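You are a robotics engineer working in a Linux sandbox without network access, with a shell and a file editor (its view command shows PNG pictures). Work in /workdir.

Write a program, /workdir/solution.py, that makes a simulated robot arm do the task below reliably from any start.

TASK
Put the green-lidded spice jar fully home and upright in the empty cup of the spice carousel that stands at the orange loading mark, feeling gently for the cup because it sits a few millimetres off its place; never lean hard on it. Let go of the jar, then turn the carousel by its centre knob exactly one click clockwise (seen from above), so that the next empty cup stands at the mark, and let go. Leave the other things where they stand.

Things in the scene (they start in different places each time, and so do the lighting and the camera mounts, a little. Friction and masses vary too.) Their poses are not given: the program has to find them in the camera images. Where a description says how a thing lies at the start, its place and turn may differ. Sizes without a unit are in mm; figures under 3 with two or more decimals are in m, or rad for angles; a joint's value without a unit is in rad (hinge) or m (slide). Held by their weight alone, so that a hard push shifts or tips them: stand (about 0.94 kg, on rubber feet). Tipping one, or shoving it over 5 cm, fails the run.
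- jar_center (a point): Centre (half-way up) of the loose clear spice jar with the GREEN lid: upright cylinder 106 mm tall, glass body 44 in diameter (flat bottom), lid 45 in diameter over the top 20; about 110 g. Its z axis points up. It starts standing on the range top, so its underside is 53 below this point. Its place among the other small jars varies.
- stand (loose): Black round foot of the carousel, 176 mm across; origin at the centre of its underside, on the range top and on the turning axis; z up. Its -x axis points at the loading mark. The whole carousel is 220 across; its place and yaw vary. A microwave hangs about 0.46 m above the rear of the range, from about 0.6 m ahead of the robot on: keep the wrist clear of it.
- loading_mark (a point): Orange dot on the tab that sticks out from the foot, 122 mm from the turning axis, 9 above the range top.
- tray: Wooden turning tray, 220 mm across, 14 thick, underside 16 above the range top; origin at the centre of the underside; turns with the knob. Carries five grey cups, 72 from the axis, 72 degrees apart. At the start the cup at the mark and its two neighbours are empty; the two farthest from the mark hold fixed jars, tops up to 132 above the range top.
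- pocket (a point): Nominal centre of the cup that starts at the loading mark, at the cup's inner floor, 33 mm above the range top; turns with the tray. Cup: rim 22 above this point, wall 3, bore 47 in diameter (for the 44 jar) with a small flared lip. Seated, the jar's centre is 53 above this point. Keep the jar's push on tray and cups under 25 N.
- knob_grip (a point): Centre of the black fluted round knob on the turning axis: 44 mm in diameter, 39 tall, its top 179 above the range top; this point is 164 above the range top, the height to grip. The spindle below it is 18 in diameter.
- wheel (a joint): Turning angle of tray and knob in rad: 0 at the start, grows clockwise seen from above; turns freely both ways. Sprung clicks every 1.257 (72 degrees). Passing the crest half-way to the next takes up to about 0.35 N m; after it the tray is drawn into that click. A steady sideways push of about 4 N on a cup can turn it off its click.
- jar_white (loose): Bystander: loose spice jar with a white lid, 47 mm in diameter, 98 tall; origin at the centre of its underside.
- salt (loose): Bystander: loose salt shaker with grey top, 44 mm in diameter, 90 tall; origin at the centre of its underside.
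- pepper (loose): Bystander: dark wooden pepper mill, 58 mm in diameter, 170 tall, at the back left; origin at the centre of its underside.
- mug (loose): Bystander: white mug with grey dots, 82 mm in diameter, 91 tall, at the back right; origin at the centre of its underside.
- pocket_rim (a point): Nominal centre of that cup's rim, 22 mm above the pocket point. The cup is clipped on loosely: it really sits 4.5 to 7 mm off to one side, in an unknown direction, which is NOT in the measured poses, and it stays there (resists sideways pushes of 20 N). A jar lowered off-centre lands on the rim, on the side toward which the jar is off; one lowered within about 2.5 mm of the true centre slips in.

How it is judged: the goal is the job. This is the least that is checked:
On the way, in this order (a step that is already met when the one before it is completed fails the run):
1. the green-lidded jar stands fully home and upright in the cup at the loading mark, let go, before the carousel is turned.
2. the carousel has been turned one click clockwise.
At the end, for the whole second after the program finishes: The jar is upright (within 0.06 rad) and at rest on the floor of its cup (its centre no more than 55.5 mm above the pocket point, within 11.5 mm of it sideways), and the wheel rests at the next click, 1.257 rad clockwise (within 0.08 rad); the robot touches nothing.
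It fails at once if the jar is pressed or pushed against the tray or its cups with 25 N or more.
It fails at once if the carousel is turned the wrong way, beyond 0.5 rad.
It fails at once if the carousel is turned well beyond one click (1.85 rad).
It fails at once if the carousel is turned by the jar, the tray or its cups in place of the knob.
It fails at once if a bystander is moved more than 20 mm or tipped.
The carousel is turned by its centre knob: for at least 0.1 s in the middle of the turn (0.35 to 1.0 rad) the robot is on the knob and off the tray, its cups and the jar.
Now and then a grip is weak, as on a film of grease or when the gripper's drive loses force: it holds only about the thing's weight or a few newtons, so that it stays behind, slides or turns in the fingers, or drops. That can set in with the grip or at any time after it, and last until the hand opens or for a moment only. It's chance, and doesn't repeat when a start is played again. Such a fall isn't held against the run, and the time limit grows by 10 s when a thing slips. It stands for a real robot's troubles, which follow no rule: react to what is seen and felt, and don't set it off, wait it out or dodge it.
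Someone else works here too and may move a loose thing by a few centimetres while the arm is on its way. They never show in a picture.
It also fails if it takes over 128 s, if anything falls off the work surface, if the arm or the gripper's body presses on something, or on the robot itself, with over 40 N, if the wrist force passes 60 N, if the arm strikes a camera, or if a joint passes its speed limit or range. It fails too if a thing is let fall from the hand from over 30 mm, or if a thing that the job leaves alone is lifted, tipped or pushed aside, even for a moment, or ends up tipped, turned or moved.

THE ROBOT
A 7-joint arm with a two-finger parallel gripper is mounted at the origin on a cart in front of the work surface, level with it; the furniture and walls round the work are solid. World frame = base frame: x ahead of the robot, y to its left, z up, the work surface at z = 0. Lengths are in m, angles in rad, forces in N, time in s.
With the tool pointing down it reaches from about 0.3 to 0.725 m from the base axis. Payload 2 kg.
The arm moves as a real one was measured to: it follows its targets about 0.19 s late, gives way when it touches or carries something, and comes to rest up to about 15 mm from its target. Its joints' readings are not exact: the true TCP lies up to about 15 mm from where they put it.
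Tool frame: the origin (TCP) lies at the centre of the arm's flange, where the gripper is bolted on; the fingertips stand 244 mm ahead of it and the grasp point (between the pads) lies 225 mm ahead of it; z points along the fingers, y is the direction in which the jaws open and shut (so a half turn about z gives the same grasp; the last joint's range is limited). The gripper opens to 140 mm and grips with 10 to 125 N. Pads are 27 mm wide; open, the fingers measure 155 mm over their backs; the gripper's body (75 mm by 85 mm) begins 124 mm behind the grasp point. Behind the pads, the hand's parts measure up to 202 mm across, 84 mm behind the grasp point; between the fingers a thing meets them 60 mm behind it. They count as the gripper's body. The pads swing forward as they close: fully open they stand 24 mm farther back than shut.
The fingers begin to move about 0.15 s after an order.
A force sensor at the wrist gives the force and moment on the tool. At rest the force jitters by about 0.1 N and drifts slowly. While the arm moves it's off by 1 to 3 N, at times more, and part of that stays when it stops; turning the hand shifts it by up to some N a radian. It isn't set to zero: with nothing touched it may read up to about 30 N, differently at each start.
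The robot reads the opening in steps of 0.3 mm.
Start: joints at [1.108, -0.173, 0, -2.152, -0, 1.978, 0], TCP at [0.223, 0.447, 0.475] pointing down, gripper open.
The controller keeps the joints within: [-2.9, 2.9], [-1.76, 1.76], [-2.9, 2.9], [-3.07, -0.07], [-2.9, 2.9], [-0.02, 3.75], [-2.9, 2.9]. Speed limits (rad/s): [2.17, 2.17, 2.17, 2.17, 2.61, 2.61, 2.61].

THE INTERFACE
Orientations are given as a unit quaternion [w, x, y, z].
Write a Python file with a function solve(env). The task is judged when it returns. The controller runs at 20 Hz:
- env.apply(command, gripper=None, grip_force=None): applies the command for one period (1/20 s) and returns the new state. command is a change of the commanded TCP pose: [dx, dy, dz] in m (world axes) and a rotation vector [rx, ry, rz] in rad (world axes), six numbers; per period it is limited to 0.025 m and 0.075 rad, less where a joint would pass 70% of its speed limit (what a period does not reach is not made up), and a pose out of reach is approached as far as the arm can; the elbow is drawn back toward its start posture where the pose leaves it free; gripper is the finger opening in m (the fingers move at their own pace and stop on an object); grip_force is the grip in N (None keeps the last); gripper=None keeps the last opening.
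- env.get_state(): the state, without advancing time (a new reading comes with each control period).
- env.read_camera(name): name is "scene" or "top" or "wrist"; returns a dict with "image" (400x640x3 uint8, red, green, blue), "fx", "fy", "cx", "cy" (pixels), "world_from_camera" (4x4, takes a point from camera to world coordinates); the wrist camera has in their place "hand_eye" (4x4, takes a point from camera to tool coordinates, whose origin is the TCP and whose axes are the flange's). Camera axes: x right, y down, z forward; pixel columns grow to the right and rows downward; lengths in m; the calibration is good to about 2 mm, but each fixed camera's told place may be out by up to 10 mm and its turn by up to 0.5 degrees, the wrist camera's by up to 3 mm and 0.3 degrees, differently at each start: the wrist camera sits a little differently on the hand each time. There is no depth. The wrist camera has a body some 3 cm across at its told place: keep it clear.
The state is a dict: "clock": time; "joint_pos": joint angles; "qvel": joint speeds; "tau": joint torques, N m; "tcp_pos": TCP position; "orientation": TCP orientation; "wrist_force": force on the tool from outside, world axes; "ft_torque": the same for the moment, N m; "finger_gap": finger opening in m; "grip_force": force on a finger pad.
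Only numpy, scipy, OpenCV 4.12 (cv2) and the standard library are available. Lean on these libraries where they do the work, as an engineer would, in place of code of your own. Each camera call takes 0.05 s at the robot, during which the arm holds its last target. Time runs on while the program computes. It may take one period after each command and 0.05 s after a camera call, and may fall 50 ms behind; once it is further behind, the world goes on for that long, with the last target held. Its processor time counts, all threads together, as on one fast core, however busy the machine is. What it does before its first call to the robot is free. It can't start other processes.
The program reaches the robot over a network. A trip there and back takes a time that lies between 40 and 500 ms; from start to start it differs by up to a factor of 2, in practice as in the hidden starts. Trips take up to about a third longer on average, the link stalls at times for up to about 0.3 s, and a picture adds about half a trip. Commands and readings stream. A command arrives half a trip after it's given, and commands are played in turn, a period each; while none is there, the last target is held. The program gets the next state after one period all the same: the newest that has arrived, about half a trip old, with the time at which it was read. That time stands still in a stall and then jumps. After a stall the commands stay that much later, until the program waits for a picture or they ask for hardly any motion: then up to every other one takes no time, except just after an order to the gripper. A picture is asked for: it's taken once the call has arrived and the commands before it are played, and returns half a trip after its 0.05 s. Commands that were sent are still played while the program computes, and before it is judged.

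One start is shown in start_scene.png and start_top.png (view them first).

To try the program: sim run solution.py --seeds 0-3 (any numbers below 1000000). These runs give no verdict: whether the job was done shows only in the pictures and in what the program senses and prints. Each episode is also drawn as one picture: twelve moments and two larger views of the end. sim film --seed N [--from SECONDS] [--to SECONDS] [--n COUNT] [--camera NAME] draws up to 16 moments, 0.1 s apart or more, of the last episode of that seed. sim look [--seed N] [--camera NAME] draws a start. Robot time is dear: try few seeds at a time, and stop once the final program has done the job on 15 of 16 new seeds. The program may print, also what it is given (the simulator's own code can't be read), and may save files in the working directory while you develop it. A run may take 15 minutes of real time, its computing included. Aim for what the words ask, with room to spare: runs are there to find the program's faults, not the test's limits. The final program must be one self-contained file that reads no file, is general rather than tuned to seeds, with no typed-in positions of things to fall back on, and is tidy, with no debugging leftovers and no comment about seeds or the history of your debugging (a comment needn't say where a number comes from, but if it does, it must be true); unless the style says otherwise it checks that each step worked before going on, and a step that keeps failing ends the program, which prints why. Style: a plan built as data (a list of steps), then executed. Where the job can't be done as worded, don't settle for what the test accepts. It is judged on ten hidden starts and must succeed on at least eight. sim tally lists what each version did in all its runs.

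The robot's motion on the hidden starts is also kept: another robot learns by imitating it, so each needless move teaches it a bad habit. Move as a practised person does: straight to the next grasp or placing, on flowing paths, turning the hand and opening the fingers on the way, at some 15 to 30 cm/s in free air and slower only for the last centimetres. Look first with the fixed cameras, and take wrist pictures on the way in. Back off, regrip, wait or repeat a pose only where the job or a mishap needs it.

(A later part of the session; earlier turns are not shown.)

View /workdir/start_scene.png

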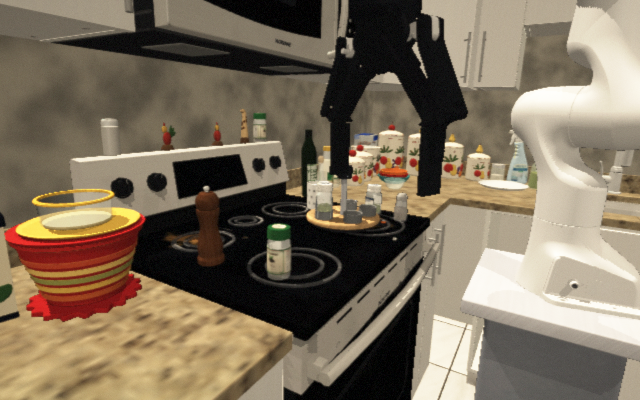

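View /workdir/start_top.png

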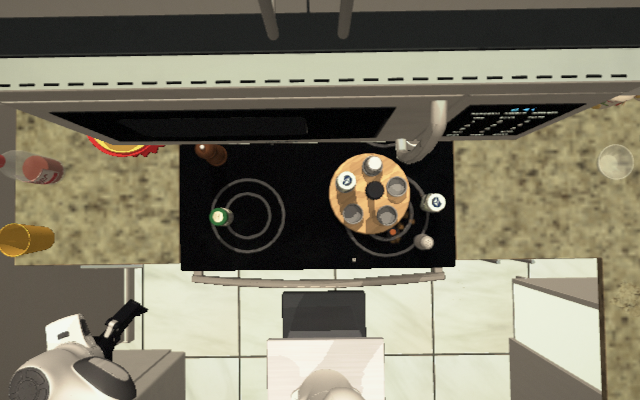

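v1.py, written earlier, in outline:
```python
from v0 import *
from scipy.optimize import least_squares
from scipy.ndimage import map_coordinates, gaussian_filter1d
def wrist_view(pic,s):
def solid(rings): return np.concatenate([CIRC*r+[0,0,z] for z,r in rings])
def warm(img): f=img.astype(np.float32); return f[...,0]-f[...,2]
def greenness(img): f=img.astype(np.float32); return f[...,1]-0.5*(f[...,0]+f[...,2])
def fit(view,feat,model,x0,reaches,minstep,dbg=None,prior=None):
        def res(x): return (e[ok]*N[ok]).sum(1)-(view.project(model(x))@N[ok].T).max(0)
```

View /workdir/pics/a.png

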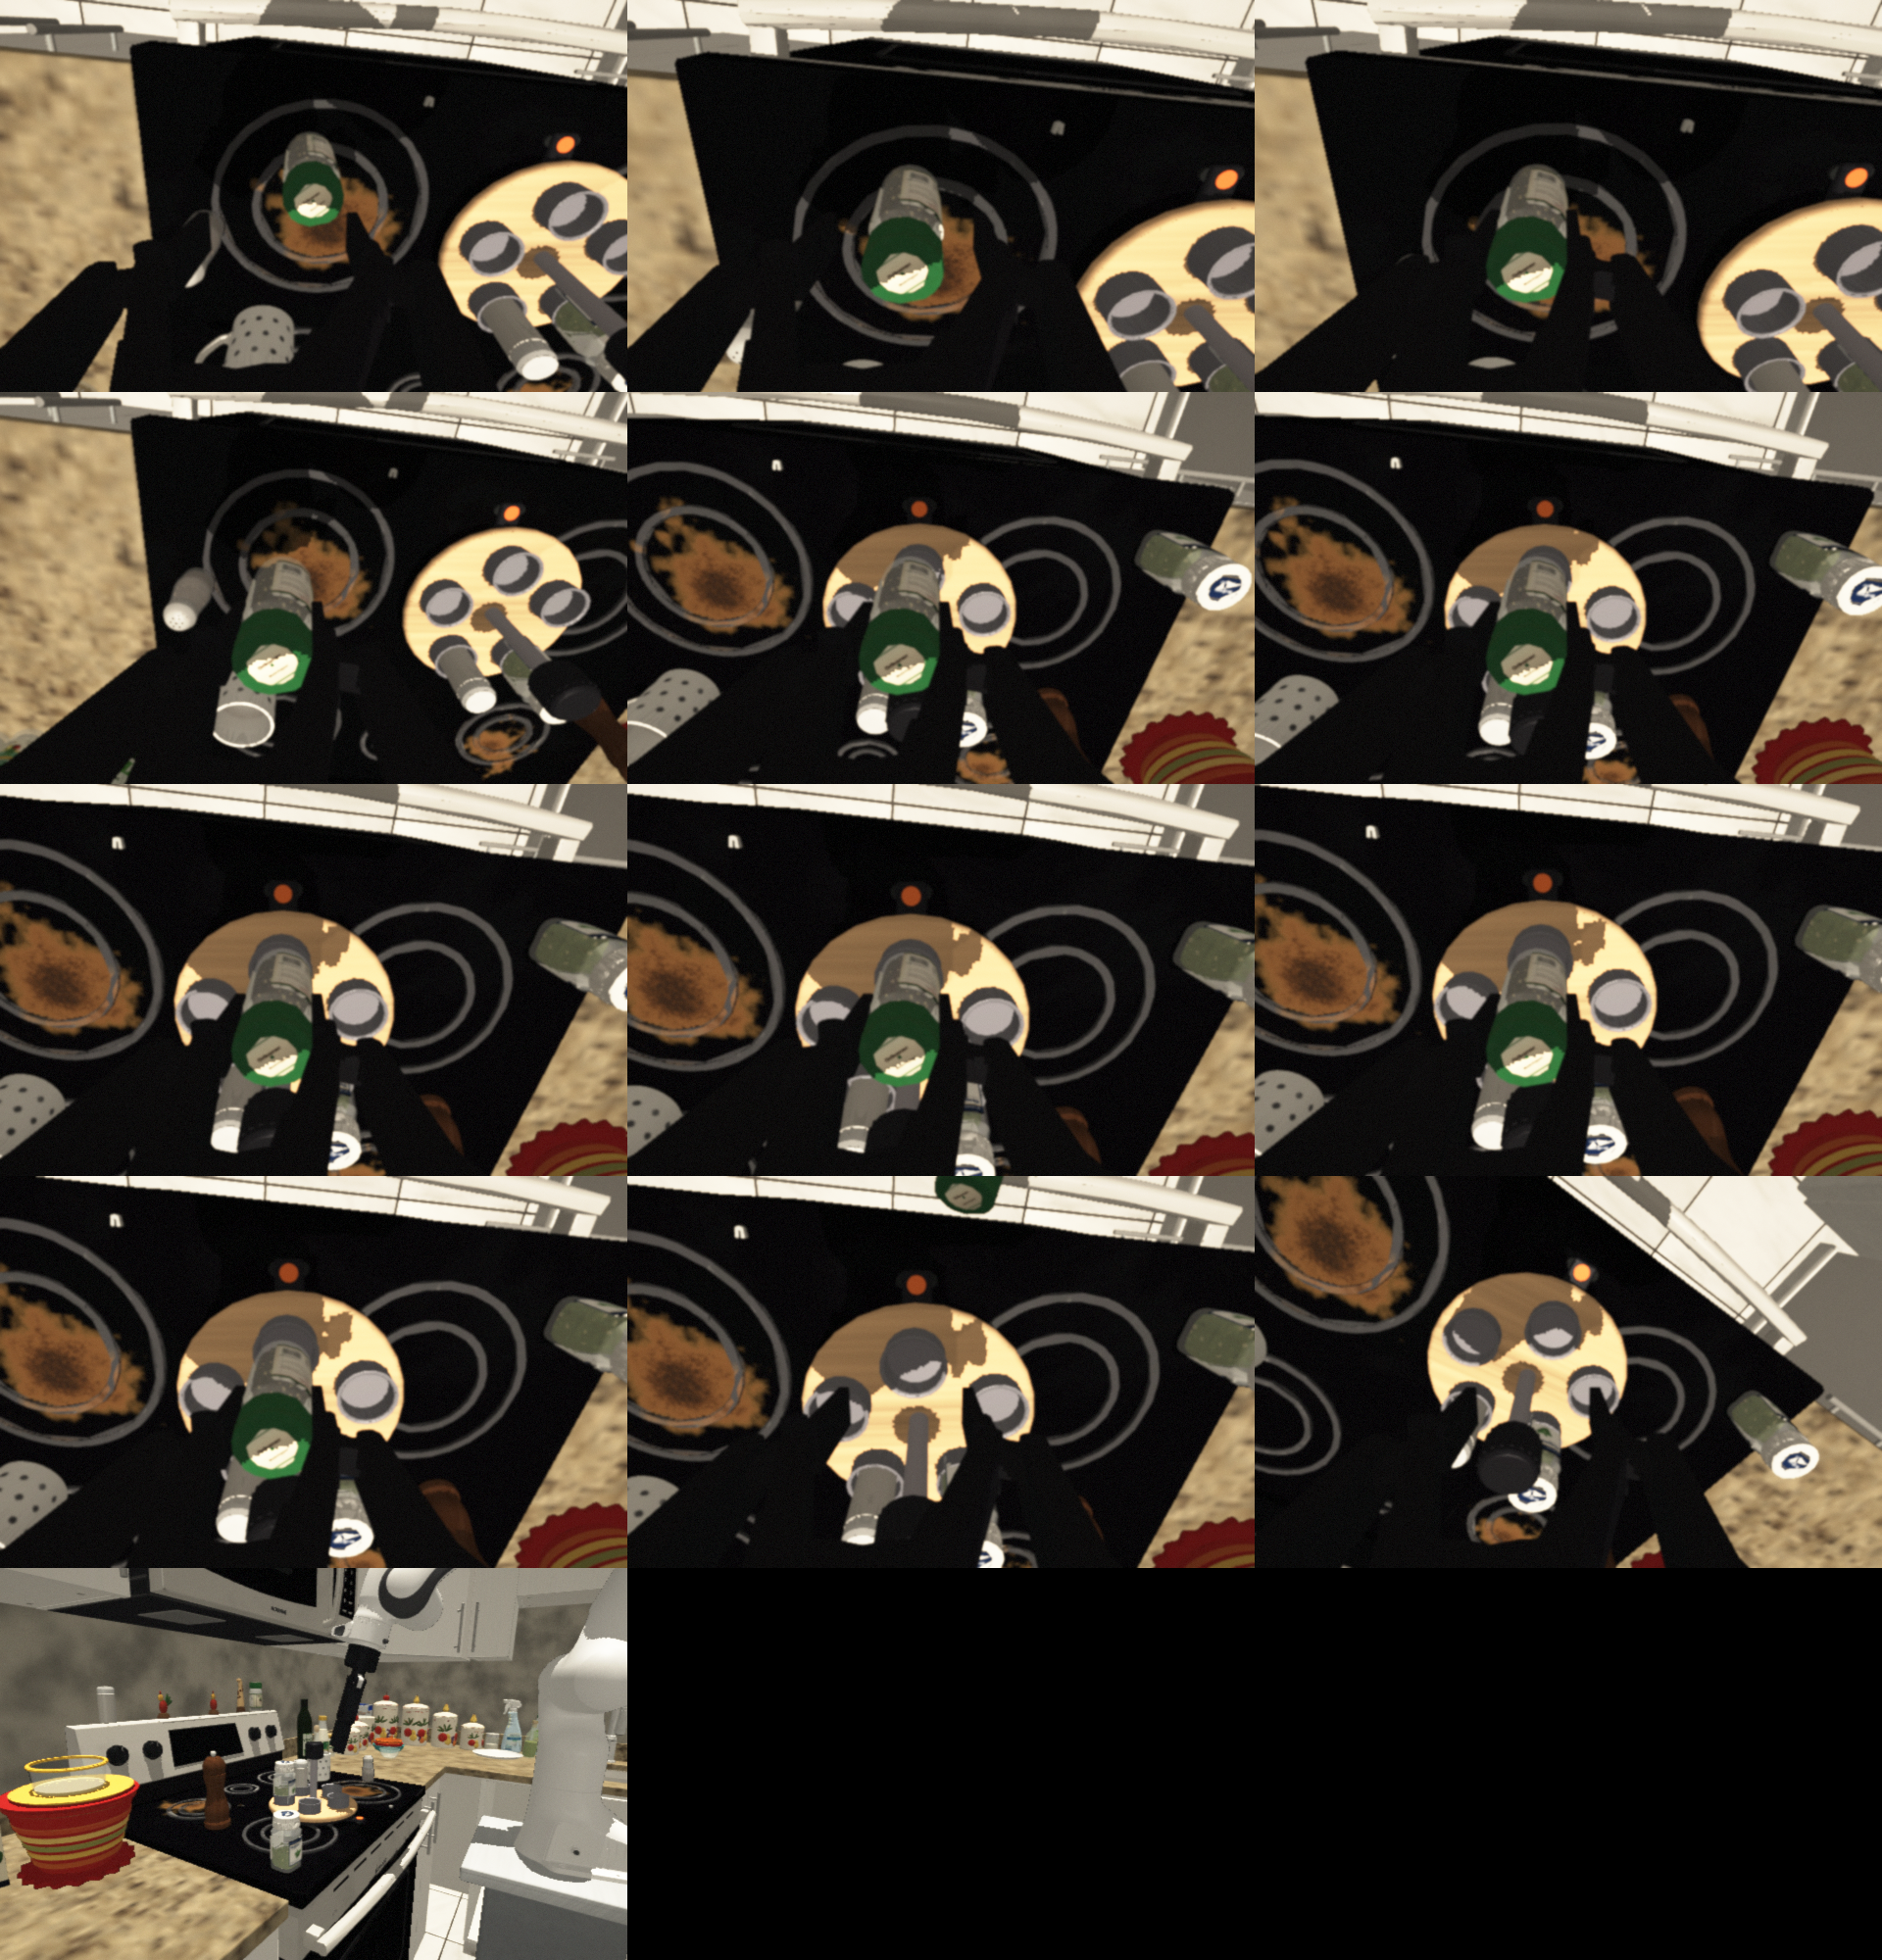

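```bash
cd /workdir; cat > t4.py <<'E'
from v1 import *
import pickle,glob
np.set_printoptions(precision=2,suppress=True,linewidth=200)
log,pics,top,(jar,c,yaw)=pickle.load(open(sorted(glob.glob('data/p2_*'))[-1],'rb'))
out=[]
LID=solid([(.086,.0225),(.106,.0225)]);TR=solid([(0.016,.11),(0.03,.11)]);CU=solid([(.03,.025),(.055,.027)])
u=np.array([np.cos(yaw),np.sin(yaw)])
for k in range(12):
    s=pics[k][3];v=wrist_view(pics[k][4],s);dbg=[]
    R=Rot.from_quat(s['orientation'],scalar_first=True);g=s['tcp_pos']+R.apply([0,0,.225])
    W=warm(v.img)
    t,sh,md=fit(v,W,lambda x:TR+x,[.524,.068,0],(25,8,3,2),8,dbg);print(k,'tray',t*1e3,round(sh,2),end=' ')
    cu,sh,md=fit(v,-W,lambda x:CU+[*x,t[2]],t[:2]-0.072*u,(8,3,2),8,dbg);print('cup',cu*1e3,(cu-t[:2])*1e3,round(sh,2),end=' ')
    if k<10:
        n,l,stt,ce=cv2.connectedComponentsWithStats(green(v.img).astype(np.uint8)); i=1+stt[1:,4].argmax()
        x,sh,md=fit(v,greenness(v.img),lambda x:LID+x,v.on_plane(ce[i],.1 if k<2 else g[2]+.025)-[0,0,.1],(12,4,2),3,dbg)
        print('lid',x*1e3,round(sh,2),'intool',R.inv().apply(x+[0,0,.096]-g)*1e3,end='')
        dbg.append((np.zeros((0,2)),v.project(solid([(0,.022),(.001,.022)])+x)))
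    print()
    if k in (0,2,3,4,5,7,8,9): 
        im=v.img.astype(np.float32)/255; im=(im**0.6*255).astype(np.uint8)
        out.append(draw(im,dbg,4)[4*125:4*320,4*230:4*345])
cv2.imwrite('pics/a.png',np.vstack([np.hstack(out[:4]),np.hstack(out[4:])]))
E
python3 t4.py
```

View /workdir/pics/a.png

```text
0 tray [524.69  74.03 -11.09] 0.38 cup [458.6   66.46] [-66.08  -7.57] 0.46 lid [ 431.16 -199.59    3.75] 0.86 intool [-16.66 -22.26  48.15]
1 tray [521.44  71.88  -3.79] 0.24 cup [455.08  60.84] [-66.36 -11.04] 0.47 lid [ 429.45 -197.42    4.14] 0.78 intool [  4.99  -0.62 -25.14]
2 tray [519.19  68.68   0.57] 0.39 cup [451.8   56.83] [-67.39 -11.84] 0.51 lid [ 430.64 -199.73    4.11] 0.68 intool [  4.86   0.82 -24.22]
3 tray [523.66  65.82   3.64] 0.35 cup [454.99  57.62] [-68.67  -8.2 ] 0.89 lid [ 436.67 -199.95  148.56] 0.58 intool [  4.74   0.68 -24.97]
4 tray [525.44  68.44   3.63] 0.58 cup [457.86  61.21] [-67.58  -7.23] 0.57 lid [435.98  56.66 110.85] 0.67 intool [  4.72   0.73 -24.99]
5 tray [524.06  68.02   2.93] 0.51 cup [456.53  60.88] [-67.53  -7.14] 0.58 lid [439.57  57.55  93.64] 0.67 intool [  4.94   0.81 -24.14]
6 tray [523.66  69.48   2.89] 0.61 cup [456.21  62.2 ] [-67.45  -7.28] 0.54 lid [452.03  65.41  65.41] 0.62 intool [  5.29   1.07 -23.24]
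7 tray [523.48  70.09   2.1 ] 0.51 cup [456.01  63.4 ] [-67.46  -6.69] 0.56 lid [455.58  64.49  43.81] 0.71 intool [  5.39   1.13 -22.93]
8 tray [523.46  69.55   2.36] 0.6 cup [456.13  61.68] [-67.33  -7.88] 0.62 lid [459.5   60.63  62.92] 0.68 intool [  4.77   0.79 -24.6 ]
9 tray [523.15  69.76   2.07] 0.61 cup [455.86  61.84] [-67.29  -7.92] 0.62 lid [461.24  60.5   60.07] 0.67 intool [  4.76   0.76 -25.02]
10 tray [523.07  70.1    3.21] 0.53 cup [455.97  61.85] [-67.09  -8.25] 0.94 
11 tray [524.26  68.06   2.69] 0.75 cup [457.17  59.77] [-67.09  -8.29] 0.92
```

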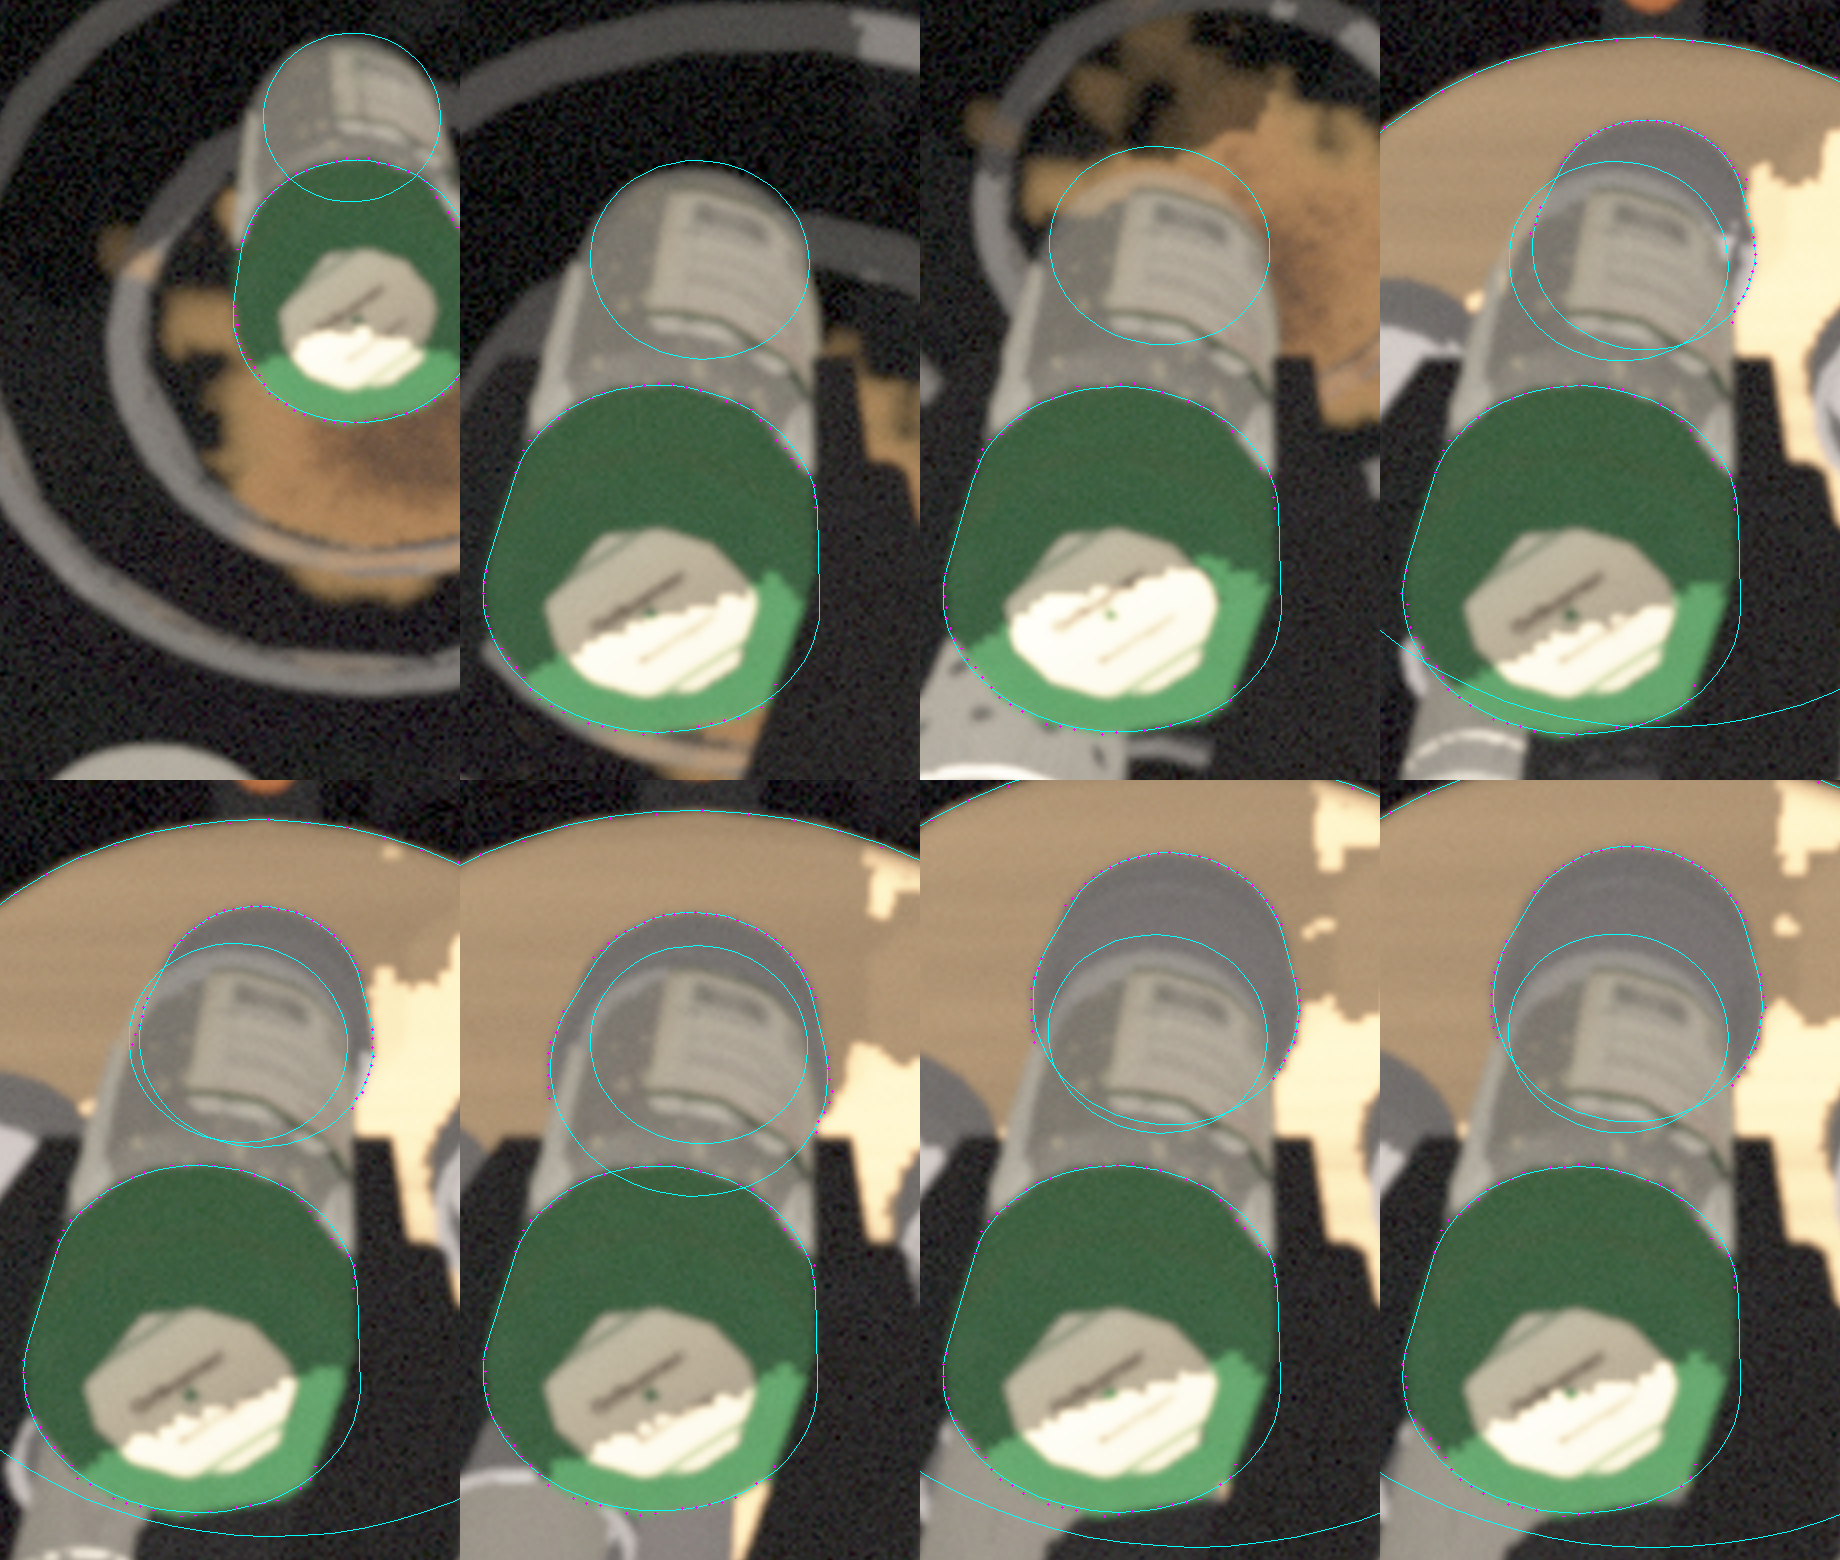

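```bash
cd /workdir; cat > t5.py <<'E'
from v1 import *
import pickle,glob
np.set_printoptions(precision=3,suppress=True,linewidth=200)
log,pics,top,_=pickle.load(open(sorted(glob.glob('data/p2_*'))[-1],'rb'))
l1,p1,_,_=pickle.load(open(sorted(glob.glob('data/p1_*'))[-1],'rb'))
def line(img,a,b,c,f,w=7):
    g=img.astype(float).mean(-1);a=np.array(a,float);b=np.array(b,float);d=(b-a)/np.linalg.norm(b-a);n=np.array([-d[1],d[0]])
    p=a+np.linspace(0,1,80)[:,None]*(b-a);t=np.arange(-w,w,.1)
    q=p[:,None]+n*t[None,:,None];pr=gaussian_filter1d(map_coordinates(g,[q[...,1],q[...,0]],order=1),8,axis=1,order=1)
    e=p+n*t[abs(pr).argmax(1)][:,None]
    for k in (-.1,-.06,-.03,0,.03,.06,.1):
        u=(e-c)/f;u=u*(1+k*(u**2).sum(1,keepdims=True))*f;u=u-u.mean(0);r=u@np.linalg.svd(u)[2][1]
        print(k,round(np.median(abs(r)),3),end=' | ')
    print()
c=[313.7,196.7];f=346
line(pics[0][4]['image'],(135,60),(155,235),c,f)
line(pics[1][4]['image'],(50,70),(87,255),c,f)
line(pics[2][4]['image'],(55,70),(103,290),c,f)
line(p1[1][4]['image'],(96,5),(146,215),c,f)
line(p1[3][4]['image'],(100,143),(350,3),c,f)
line(p1[8][4]['image'],(5,195),(195,3),c,f)
def fk(q):
    T=np.eye(4);O=[]
    for (a,d,al),th in zip([(0,.333,0),(0,0,-1),(0,.316,1),(.0825,0,1),(-.0825,.384,-1),(0,0,1),(.088,0,1),(0,.107,0)],[*q,0]):
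        X=np.eye(4);X[:3,:3]=Rot.from_euler('x',al*np.pi/2).as_matrix();X[0,3]=a
        Z=np.eye(4);Z[:3,:3]=Rot.from_euler('z',th).as_matrix();Z[2,3]=d
        T=T@X@Z
    return T
s=log[300][2];print(fk(s['joint_pos'])[:3,3],s['tcp_pos'],s['joint_pos'])
def hand(yaw,lean): return Rot.from_euler('z',yaw)*Rot.from_euler('y',-lean)*Rot.from_euler('x',np.pi)
for g,yaw,lean in [((.40,.05,.105),0,.2),((.40,.05,.105),0,.3),((.38,.0,.105),0,.2),((.38,0,.16),0,.3),((.36,.0,.16),0,.2),((.37,-.17,.07),0,.2),((.47,.05,.168),0,.3)]:
    R=hand(yaw,lean);p=g-R.apply([0,0,.225])
    def r(q): T=fk(q); return np.r_[T[:3,3]-p,(Rot.from_matrix(T[:3,:3])*R.inv()).as_rotvec(),q[2]*.01]
    print(g,lean,least_squares(r,s['joint_pos']).x)
E
python3 t5.py
```

```text
-0.1 0.265 | -0.06 0.163 | -0.03 0.111 | 0 0.131 | 0.03 0.167 | 0.06 0.197 | 0.1 0.286 | 
-0.1 0.454 | -0.06 0.251 | -0.03 0.118 | 0 0.081 | 0.03 0.138 | 0.06 0.275 | 0.1 0.421 | 
-0.1 0.628 | -0.06 0.365 | -0.03 0.187 | 0 0.088 | 0.03 0.214 | 0.06 0.378 | 0.1 0.64 | 
-0.1 0.451 | -0.06 0.264 | -0.03 0.157 | 0 0.085 | 0.03 0.126 | 0.06 0.242 | 0.1 0.386 | 
-0.1 0.44 | -0.06 0.547 | -0.03 0.826 | 0 1.075 | 0.03 1.175 | 0.06 1.381 | 0.1 1.648 | 
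-0.1 3.452 | -0.06 3.407 | -0.03 3.276 | 0 3.26 | 0.03 3.358 | 0.06 3.44 | 0.1 3.473 | 
[0.403 0.061 0.349] [0.403 0.061 0.349] [ 0.071 -0.33   0.085 -2.726  0.04   2.632  0.017]
(0.4, 0.05, 0.105) 0.2 [ 0.136 -0.435 -0.    -2.879 -0.056  2.641  0.182]
(0.4, 0.05, 0.105) 0.3 [ 0.134 -0.497  0.    -2.98  -0.112  2.779  0.233]
(0.38, 0.0, 0.105) 0.2 [ 0.    -0.525 -0.    -2.948  0.     2.624 -0.   ]
(0.38, 0, 0.16) 0.3 [ 0.    -0.757 -0.    -2.982  0.     2.525 -0.   ]
(0.36, 0.0, 0.16) 0.2 [ 0.    -0.746 -0.    -2.929  0.     2.383 -0.   ]
(0.37, -0.17, 0.07) 0.2 [-0.458 -0.301  0.    -2.869  0.226  2.738 -0.658]
(0.47, 0.05, 0.168) 0.3 [ 0.12  -0.406 -0.    -2.712 -0.069  2.603  0.174]
```

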